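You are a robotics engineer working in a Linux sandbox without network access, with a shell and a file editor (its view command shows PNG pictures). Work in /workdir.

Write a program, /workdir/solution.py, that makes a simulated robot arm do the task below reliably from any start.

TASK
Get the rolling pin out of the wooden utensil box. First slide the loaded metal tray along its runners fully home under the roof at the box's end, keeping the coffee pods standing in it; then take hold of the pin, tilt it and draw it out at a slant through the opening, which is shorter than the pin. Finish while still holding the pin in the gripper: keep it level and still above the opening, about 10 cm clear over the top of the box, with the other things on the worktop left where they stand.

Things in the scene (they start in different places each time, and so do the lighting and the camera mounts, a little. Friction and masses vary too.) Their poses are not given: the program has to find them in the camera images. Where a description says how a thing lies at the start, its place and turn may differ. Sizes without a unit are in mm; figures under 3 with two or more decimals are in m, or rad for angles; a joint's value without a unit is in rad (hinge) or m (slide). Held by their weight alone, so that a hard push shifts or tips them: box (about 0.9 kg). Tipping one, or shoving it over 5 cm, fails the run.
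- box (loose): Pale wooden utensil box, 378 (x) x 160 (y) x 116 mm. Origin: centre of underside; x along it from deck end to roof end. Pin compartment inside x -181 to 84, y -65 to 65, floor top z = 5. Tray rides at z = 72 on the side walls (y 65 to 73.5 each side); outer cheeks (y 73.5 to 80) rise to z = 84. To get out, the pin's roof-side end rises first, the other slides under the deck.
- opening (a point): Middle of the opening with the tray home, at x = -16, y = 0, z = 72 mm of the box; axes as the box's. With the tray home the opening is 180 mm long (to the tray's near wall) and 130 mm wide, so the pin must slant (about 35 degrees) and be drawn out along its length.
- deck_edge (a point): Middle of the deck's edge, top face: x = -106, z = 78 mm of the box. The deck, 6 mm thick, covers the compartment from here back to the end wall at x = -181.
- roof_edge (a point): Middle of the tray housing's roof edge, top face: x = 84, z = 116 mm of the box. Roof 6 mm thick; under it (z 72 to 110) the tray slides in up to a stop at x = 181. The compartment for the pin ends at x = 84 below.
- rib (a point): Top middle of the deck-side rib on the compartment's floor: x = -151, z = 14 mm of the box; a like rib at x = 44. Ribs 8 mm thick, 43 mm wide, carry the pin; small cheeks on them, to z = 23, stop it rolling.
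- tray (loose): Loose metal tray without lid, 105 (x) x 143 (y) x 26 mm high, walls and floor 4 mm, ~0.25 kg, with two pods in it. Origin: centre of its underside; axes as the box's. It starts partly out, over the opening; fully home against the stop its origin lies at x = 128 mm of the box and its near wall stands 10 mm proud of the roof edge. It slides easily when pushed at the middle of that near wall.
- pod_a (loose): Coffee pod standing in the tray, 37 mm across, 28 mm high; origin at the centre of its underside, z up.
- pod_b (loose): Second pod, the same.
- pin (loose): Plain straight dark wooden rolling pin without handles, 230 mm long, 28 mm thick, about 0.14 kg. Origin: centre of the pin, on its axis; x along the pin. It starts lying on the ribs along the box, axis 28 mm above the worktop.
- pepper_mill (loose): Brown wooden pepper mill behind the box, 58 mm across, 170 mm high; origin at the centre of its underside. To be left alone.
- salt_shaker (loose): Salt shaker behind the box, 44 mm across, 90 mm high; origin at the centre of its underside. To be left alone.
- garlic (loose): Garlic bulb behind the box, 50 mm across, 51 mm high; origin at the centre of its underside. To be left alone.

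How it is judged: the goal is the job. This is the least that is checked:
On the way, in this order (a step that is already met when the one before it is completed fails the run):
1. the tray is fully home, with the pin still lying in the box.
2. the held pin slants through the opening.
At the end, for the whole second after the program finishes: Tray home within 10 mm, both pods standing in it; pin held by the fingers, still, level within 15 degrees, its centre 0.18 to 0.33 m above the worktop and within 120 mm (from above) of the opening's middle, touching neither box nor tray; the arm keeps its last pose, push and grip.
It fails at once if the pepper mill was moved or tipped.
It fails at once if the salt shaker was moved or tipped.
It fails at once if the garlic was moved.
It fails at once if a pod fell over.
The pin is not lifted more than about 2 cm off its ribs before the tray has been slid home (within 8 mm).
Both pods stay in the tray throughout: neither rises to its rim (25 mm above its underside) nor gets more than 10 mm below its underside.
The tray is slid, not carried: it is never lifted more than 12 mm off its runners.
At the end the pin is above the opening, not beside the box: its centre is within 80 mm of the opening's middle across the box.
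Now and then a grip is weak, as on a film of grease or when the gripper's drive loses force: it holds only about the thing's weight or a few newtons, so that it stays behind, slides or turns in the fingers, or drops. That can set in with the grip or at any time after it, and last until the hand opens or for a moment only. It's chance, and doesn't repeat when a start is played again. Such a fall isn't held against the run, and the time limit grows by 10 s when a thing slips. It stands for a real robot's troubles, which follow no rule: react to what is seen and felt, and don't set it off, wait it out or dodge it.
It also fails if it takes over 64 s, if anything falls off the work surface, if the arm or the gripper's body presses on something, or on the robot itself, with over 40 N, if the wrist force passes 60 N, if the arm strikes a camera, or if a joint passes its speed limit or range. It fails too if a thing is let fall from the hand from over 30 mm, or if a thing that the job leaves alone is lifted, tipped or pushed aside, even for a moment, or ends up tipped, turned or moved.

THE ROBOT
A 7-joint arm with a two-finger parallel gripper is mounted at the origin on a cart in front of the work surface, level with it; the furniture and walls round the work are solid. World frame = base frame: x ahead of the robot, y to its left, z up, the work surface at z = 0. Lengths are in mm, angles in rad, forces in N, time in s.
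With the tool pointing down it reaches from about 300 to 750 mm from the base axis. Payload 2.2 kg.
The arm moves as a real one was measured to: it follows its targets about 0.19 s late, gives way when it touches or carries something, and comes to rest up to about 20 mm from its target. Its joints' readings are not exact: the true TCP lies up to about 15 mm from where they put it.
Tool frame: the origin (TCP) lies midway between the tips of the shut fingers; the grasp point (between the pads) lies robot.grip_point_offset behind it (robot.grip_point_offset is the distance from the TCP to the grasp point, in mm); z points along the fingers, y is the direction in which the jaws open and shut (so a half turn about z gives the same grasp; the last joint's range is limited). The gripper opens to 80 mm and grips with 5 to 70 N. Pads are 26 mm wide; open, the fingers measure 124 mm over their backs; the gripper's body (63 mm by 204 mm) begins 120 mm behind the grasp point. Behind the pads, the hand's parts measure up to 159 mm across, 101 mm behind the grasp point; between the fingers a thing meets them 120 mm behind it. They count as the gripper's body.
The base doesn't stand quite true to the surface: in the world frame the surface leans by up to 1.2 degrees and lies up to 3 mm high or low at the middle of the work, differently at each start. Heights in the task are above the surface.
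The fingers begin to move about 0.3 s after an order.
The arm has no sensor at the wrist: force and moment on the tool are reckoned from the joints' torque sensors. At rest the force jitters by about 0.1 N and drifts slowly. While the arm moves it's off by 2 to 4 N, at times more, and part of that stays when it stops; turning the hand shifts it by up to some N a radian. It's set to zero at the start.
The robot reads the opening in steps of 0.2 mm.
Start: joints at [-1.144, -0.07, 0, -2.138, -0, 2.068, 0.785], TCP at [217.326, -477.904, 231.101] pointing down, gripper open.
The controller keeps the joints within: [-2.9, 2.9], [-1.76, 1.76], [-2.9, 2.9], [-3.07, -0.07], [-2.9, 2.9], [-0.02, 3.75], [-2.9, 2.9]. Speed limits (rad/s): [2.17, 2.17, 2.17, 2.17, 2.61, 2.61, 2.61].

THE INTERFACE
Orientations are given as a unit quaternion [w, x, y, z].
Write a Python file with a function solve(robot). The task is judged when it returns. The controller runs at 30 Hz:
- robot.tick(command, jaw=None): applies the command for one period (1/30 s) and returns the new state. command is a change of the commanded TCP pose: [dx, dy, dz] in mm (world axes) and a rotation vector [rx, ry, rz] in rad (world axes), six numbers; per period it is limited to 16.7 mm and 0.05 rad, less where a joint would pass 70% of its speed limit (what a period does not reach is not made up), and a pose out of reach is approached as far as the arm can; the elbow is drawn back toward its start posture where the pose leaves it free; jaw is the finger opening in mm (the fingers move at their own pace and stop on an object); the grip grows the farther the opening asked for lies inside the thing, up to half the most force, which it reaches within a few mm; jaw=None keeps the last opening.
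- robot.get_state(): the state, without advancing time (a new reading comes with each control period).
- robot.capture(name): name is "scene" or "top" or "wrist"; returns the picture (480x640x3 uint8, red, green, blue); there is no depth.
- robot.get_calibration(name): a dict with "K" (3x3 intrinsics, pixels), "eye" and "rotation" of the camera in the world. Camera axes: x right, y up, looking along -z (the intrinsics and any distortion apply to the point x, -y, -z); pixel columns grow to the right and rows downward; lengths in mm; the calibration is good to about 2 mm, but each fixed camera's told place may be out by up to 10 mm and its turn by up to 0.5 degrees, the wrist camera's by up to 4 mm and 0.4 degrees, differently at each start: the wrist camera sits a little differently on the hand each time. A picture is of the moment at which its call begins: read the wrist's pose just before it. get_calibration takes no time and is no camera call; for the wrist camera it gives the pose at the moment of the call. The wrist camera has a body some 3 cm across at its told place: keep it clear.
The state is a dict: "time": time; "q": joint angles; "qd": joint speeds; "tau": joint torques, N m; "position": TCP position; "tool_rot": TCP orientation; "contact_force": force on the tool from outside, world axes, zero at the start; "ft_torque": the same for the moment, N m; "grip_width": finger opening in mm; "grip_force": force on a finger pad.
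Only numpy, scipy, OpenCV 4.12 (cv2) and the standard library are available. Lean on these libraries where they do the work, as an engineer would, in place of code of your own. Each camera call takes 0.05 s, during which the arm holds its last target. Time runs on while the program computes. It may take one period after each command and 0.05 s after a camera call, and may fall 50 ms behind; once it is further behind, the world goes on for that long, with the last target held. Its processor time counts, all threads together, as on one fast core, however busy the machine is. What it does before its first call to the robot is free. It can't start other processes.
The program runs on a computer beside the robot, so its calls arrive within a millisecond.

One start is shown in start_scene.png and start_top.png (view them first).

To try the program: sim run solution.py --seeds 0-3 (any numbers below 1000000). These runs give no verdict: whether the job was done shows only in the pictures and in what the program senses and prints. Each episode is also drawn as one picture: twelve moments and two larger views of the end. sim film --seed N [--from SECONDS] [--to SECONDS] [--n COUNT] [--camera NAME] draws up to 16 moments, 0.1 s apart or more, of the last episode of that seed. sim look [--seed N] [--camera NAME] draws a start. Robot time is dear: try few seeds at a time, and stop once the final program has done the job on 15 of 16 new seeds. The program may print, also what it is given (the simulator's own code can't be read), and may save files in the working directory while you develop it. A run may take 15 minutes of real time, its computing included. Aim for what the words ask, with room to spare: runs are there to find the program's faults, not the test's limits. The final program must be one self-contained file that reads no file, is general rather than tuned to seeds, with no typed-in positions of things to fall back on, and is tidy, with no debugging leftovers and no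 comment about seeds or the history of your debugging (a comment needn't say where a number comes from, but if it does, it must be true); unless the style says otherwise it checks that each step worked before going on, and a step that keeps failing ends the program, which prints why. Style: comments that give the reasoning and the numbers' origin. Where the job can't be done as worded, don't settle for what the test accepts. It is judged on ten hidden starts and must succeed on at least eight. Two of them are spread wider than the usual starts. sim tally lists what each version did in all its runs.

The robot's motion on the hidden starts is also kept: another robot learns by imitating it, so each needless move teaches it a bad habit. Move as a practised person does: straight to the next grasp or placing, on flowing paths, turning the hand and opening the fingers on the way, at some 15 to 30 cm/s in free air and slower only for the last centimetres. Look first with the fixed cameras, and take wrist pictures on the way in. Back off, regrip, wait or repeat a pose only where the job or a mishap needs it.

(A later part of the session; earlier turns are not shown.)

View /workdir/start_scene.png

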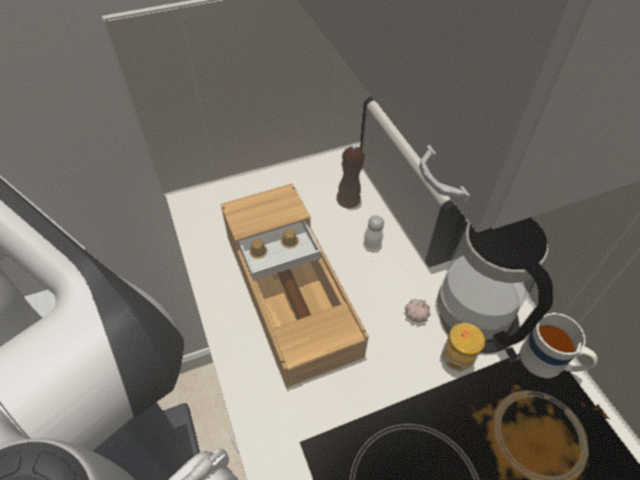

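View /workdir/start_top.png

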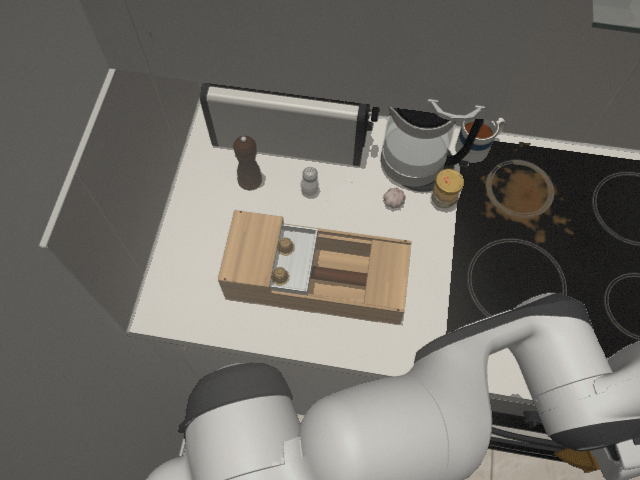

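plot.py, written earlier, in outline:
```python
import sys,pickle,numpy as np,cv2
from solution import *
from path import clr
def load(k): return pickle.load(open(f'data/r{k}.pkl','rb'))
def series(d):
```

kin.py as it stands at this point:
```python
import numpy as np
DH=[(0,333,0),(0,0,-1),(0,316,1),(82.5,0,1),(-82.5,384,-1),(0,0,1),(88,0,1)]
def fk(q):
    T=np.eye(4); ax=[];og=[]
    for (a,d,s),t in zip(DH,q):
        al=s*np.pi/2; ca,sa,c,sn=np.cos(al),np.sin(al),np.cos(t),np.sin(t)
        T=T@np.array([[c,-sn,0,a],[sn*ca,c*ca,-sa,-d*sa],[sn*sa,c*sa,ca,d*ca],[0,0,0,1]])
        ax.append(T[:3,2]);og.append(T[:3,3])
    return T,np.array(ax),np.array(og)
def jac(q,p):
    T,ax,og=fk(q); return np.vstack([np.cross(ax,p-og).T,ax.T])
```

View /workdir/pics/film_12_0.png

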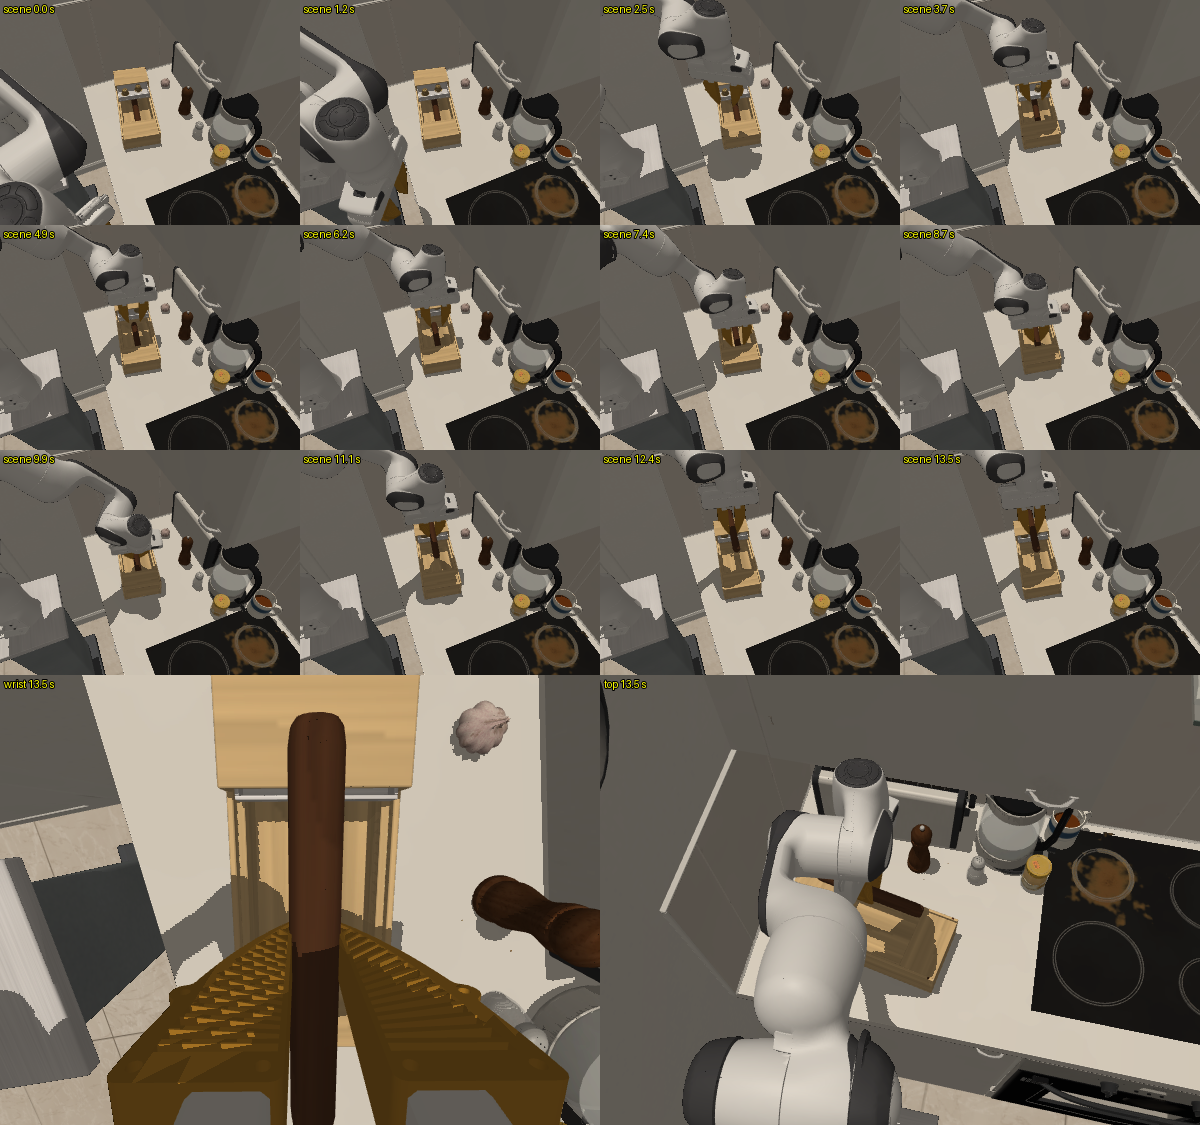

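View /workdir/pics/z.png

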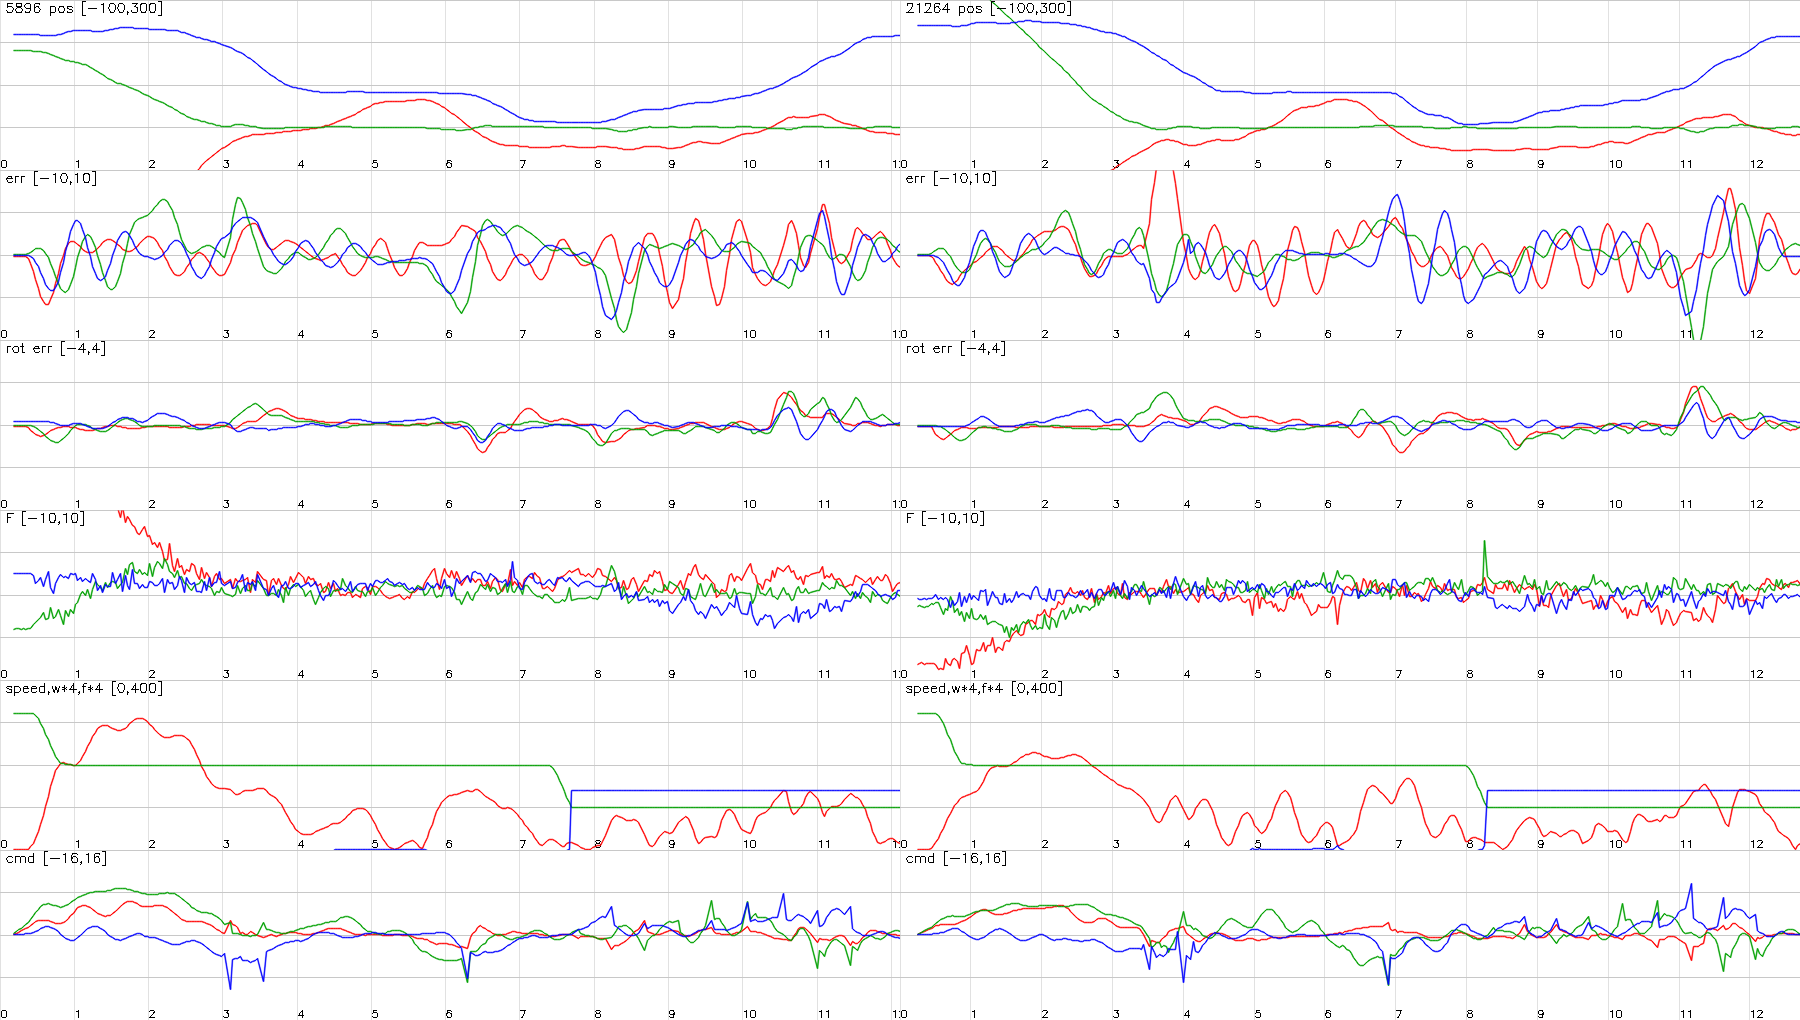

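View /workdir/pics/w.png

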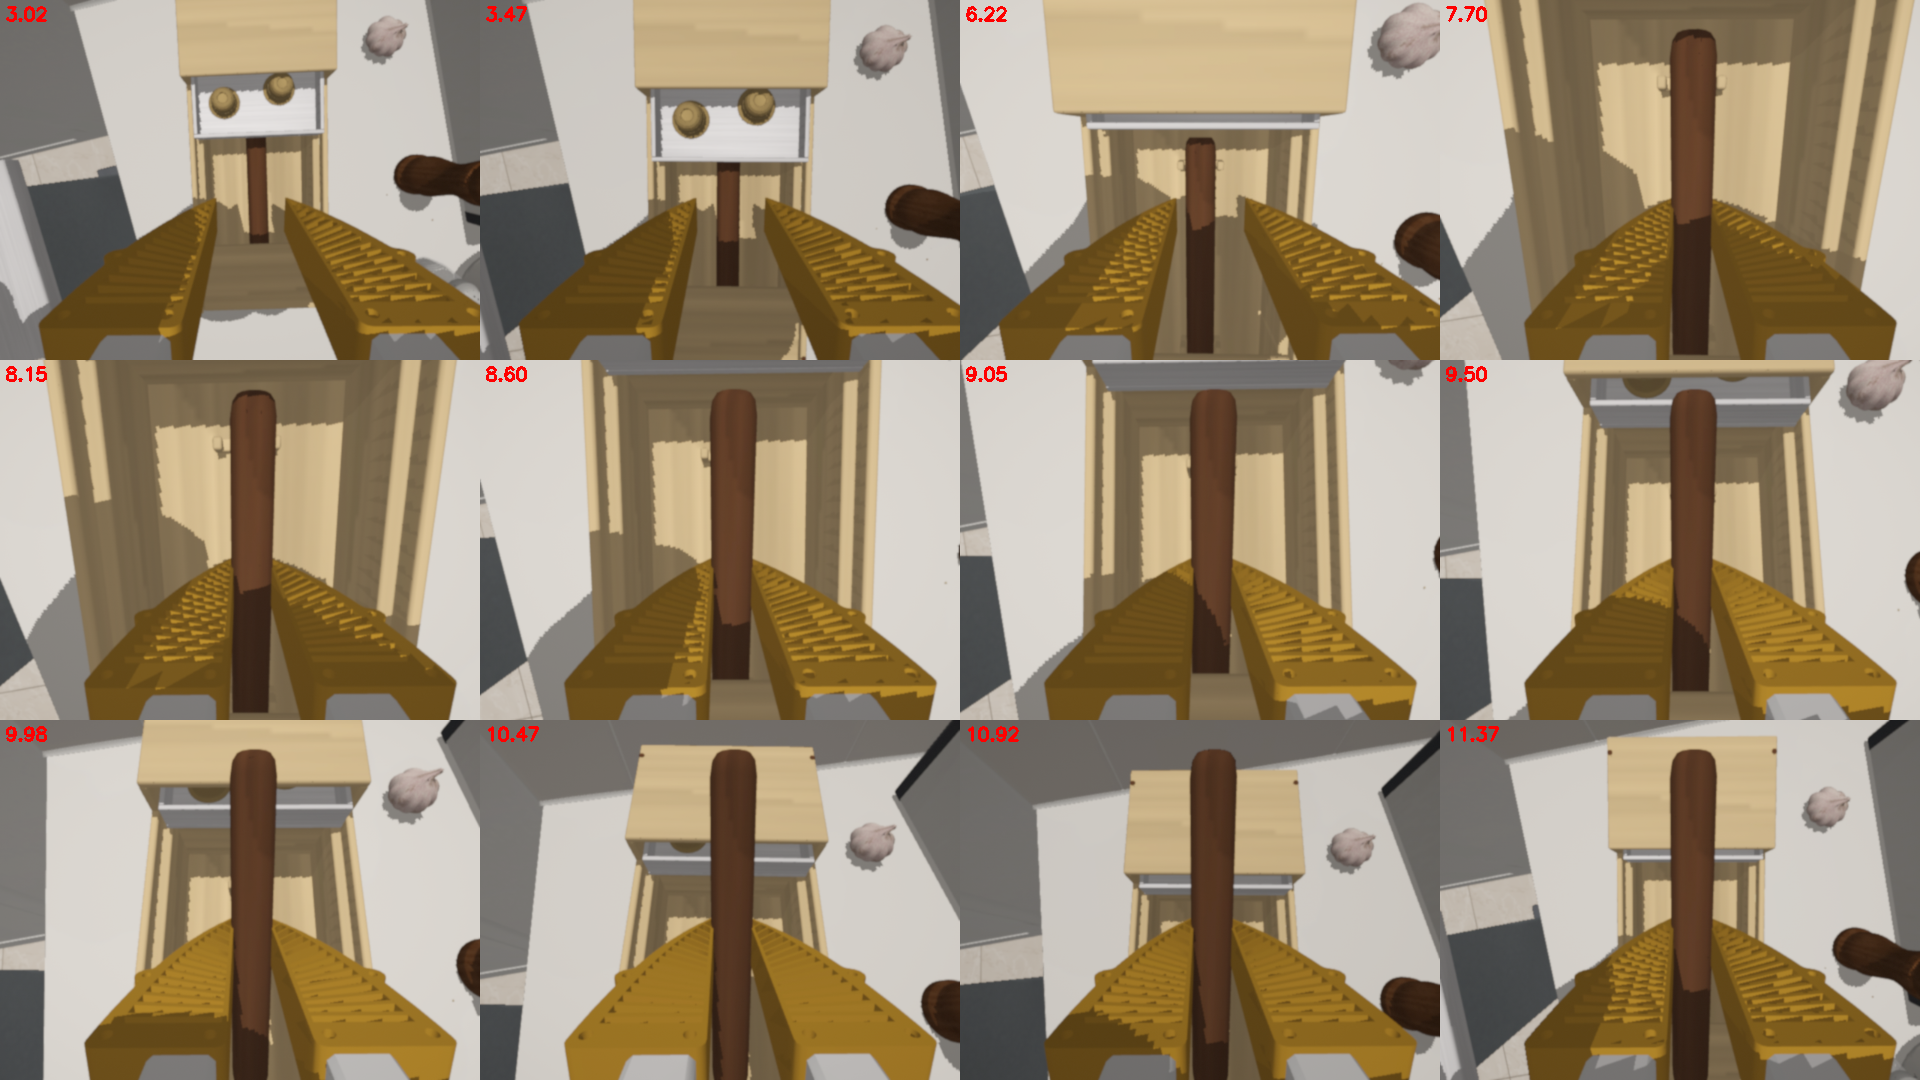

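```bash
cd /workdir; cat > ident.py <<'E'
from plot import *; from kin import *
np.set_printoptions(precision=4,suppress=True,linewidth=200)
for k in sys.argv[1:]:
    d=load(k); L=d['log']; s0=d['shots'][0]['state']
    p=s0['position']+[0.13,-.28,1.88]; R=quat_matrix(s0['tool_rot']); U=[];UR=[]
    for l in L:
        p=p+l['cmd'][:3]; R=turn(l['cmd'][3:])@R; U.append(p); UR.append(R)
    U=np.array(U); t=np.array([l['time'] for l in L]); QD=np.array([l['qd'] for l in L]); QDD=np.gradient(QD,t,axis=0)
    Js=[jac(l['q'],l['position']) for l in L]
    from scipy.spatial.transform import Slerp
    sl=Slerp(t,Rotation.from_matrix(UR))
    H=np.zeros_like(QD)
    for i in range(1,len(L)): H[i]=np.clip(H[i-1]+(L[i]['q']-L[i-1]['q'])/0.0005,-1,1)
    W=np.array([1,1,1,300,300,300.])
    for dl in (0,.02,.04,.06,.08,.1):
        A=[];b=[]
        for i in range(10,len(L)):
            u=np.array([np.interp(t[i]-dl,t,c) for c in U.T]); l=L[i]; J=Js[i]
            e=np.r_[u-l['position'],rotvec_of(sl(t[i]-dl).as_matrix()@quat_matrix(l['tool_rot']).T)]
            A.append(np.c_[J*QD[i],J*QDD[i],J*H[i],J]*W[:,None]); b.append(e*W)
        A=np.vstack(A);b=np.hstack(b);x=np.linalg.lstsq(A,b,rcond=1e-6)[0]; r=(A@x-b).reshape(-1,6)
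        print(k,dl,r.std(0)); 
        if dl in(.04,.08): print(x.reshape(4,7))
E
python3 ident.py 5896 21264
```

```text
5896 0 [4.4407 3.0146 3.7092 3.5991 3.5118 3.044 ]
5896 0.02 [4.0745 2.5445 3.3458 3.1444 3.2228 2.8829]
5896 0.04 [3.7563 2.1767 3.0557 2.7644 2.9751 2.7531]
[[ 0.134   0.1923  0.1475  0.219   0.1697  0.2167  0.1932]
 [ 0.0091  0.0146  0.0121  0.0141  0.0034  0.0063  0.0056]
 [ 0.0036  0.0072  0.0014  0.0016  0.0124  0.0083  0.0142]
 [ 0.0086 -0.0134 -0.0066  0.0013 -0.0122 -0.0086  0.0182]]
5896 0.06 [3.494  1.9292 2.8495 2.4798 2.7783 2.6466]
5896 0.08 [3.282  1.7951 2.7175 2.2753 2.6269 2.5579]
[[ 0.0946  0.1562  0.1211  0.1811  0.1279  0.1773  0.1499]
 [ 0.0051  0.0098  0.0078  0.0085  0.0009  0.002   0.0022]
 [ 0.0041  0.0071  0.0007  0.0018  0.0134  0.0095  0.0162]
 [ 0.0072 -0.0126 -0.0057  0.0023 -0.0125 -0.0096  0.018 ]]
5896 0.1 [3.1118 1.751  2.6421 2.1428 2.5085 2.4816]
21264 0 [4.3306 3.7784 4.1246 4.0819 3.1524 3.0565]
21264 0.02 [4.0606 3.2125 3.5597 3.6499 2.8984 2.9173]
21264 0.04 [3.8335 2.7631 3.074  3.2819 2.6865 2.8072]
[[ 0.1282  0.1969  0.1452  0.221   0.1643  0.2197  0.1761]
 [ 0.0116  0.0143  0.0135  0.0138  0.0047  0.0078  0.0067]
 [ 0.0039  0.0018  0.0033  0.0015  0.0088  0.0026  0.0128]
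 [-0.0034 -0.0162  0.0046 -0.0048 -0.0039 -0.0007  0.0078]]
21264 0.06 [3.6522 2.4606 2.6997 2.9919 2.5244 2.7106]
21264 0.08 [3.5127 2.2912 2.4391 2.7769 2.4052 2.6177]
[[ 0.093   0.1652  0.1173  0.1915  0.1231  0.1775  0.1338]
 [ 0.0075  0.01    0.0088  0.0087  0.0018  0.0041  0.0028]
 [ 0.0038  0.0016  0.0028  0.0014  0.0097  0.0041  0.0141]
 [-0.0055 -0.0155  0.0064 -0.004  -0.0048 -0.0018  0.0083]]
21264 0.1 [3.4121 2.2257 2.2782 2.6189 2.3166 2.5305]
```

```bash
cd /workdir; cat >> ident.py <<'E'
    cols=globals().setdefault('cols',[])
    E0=U-np.array([l['position'] for l in L]); V=np.array([J[:3]@q for J,q in zip(Js,QD)])
    cols.append(np.vstack([panel(t[10:],r[:,:3],-10,10,'res'),panel(t[10:],r[:,3:],-10,10,'res rot'),panel(t,E0-0.17*V,-20,20,'u-x-.17v'),panel(t,QD[:,:4],-.4,.4,'qd1-4'),panel(t,QD[:,4:],-.4,.4,'qd5-7'),panel(t,np.array([l['trim'][:3] for l in L]),-20,20,'trim')]))
cv2.imwrite('pics/z.png',np.hstack(cols))
E
python3 ident.py 5896 21264 >/dev/null
```

View /workdir/pics/z.png

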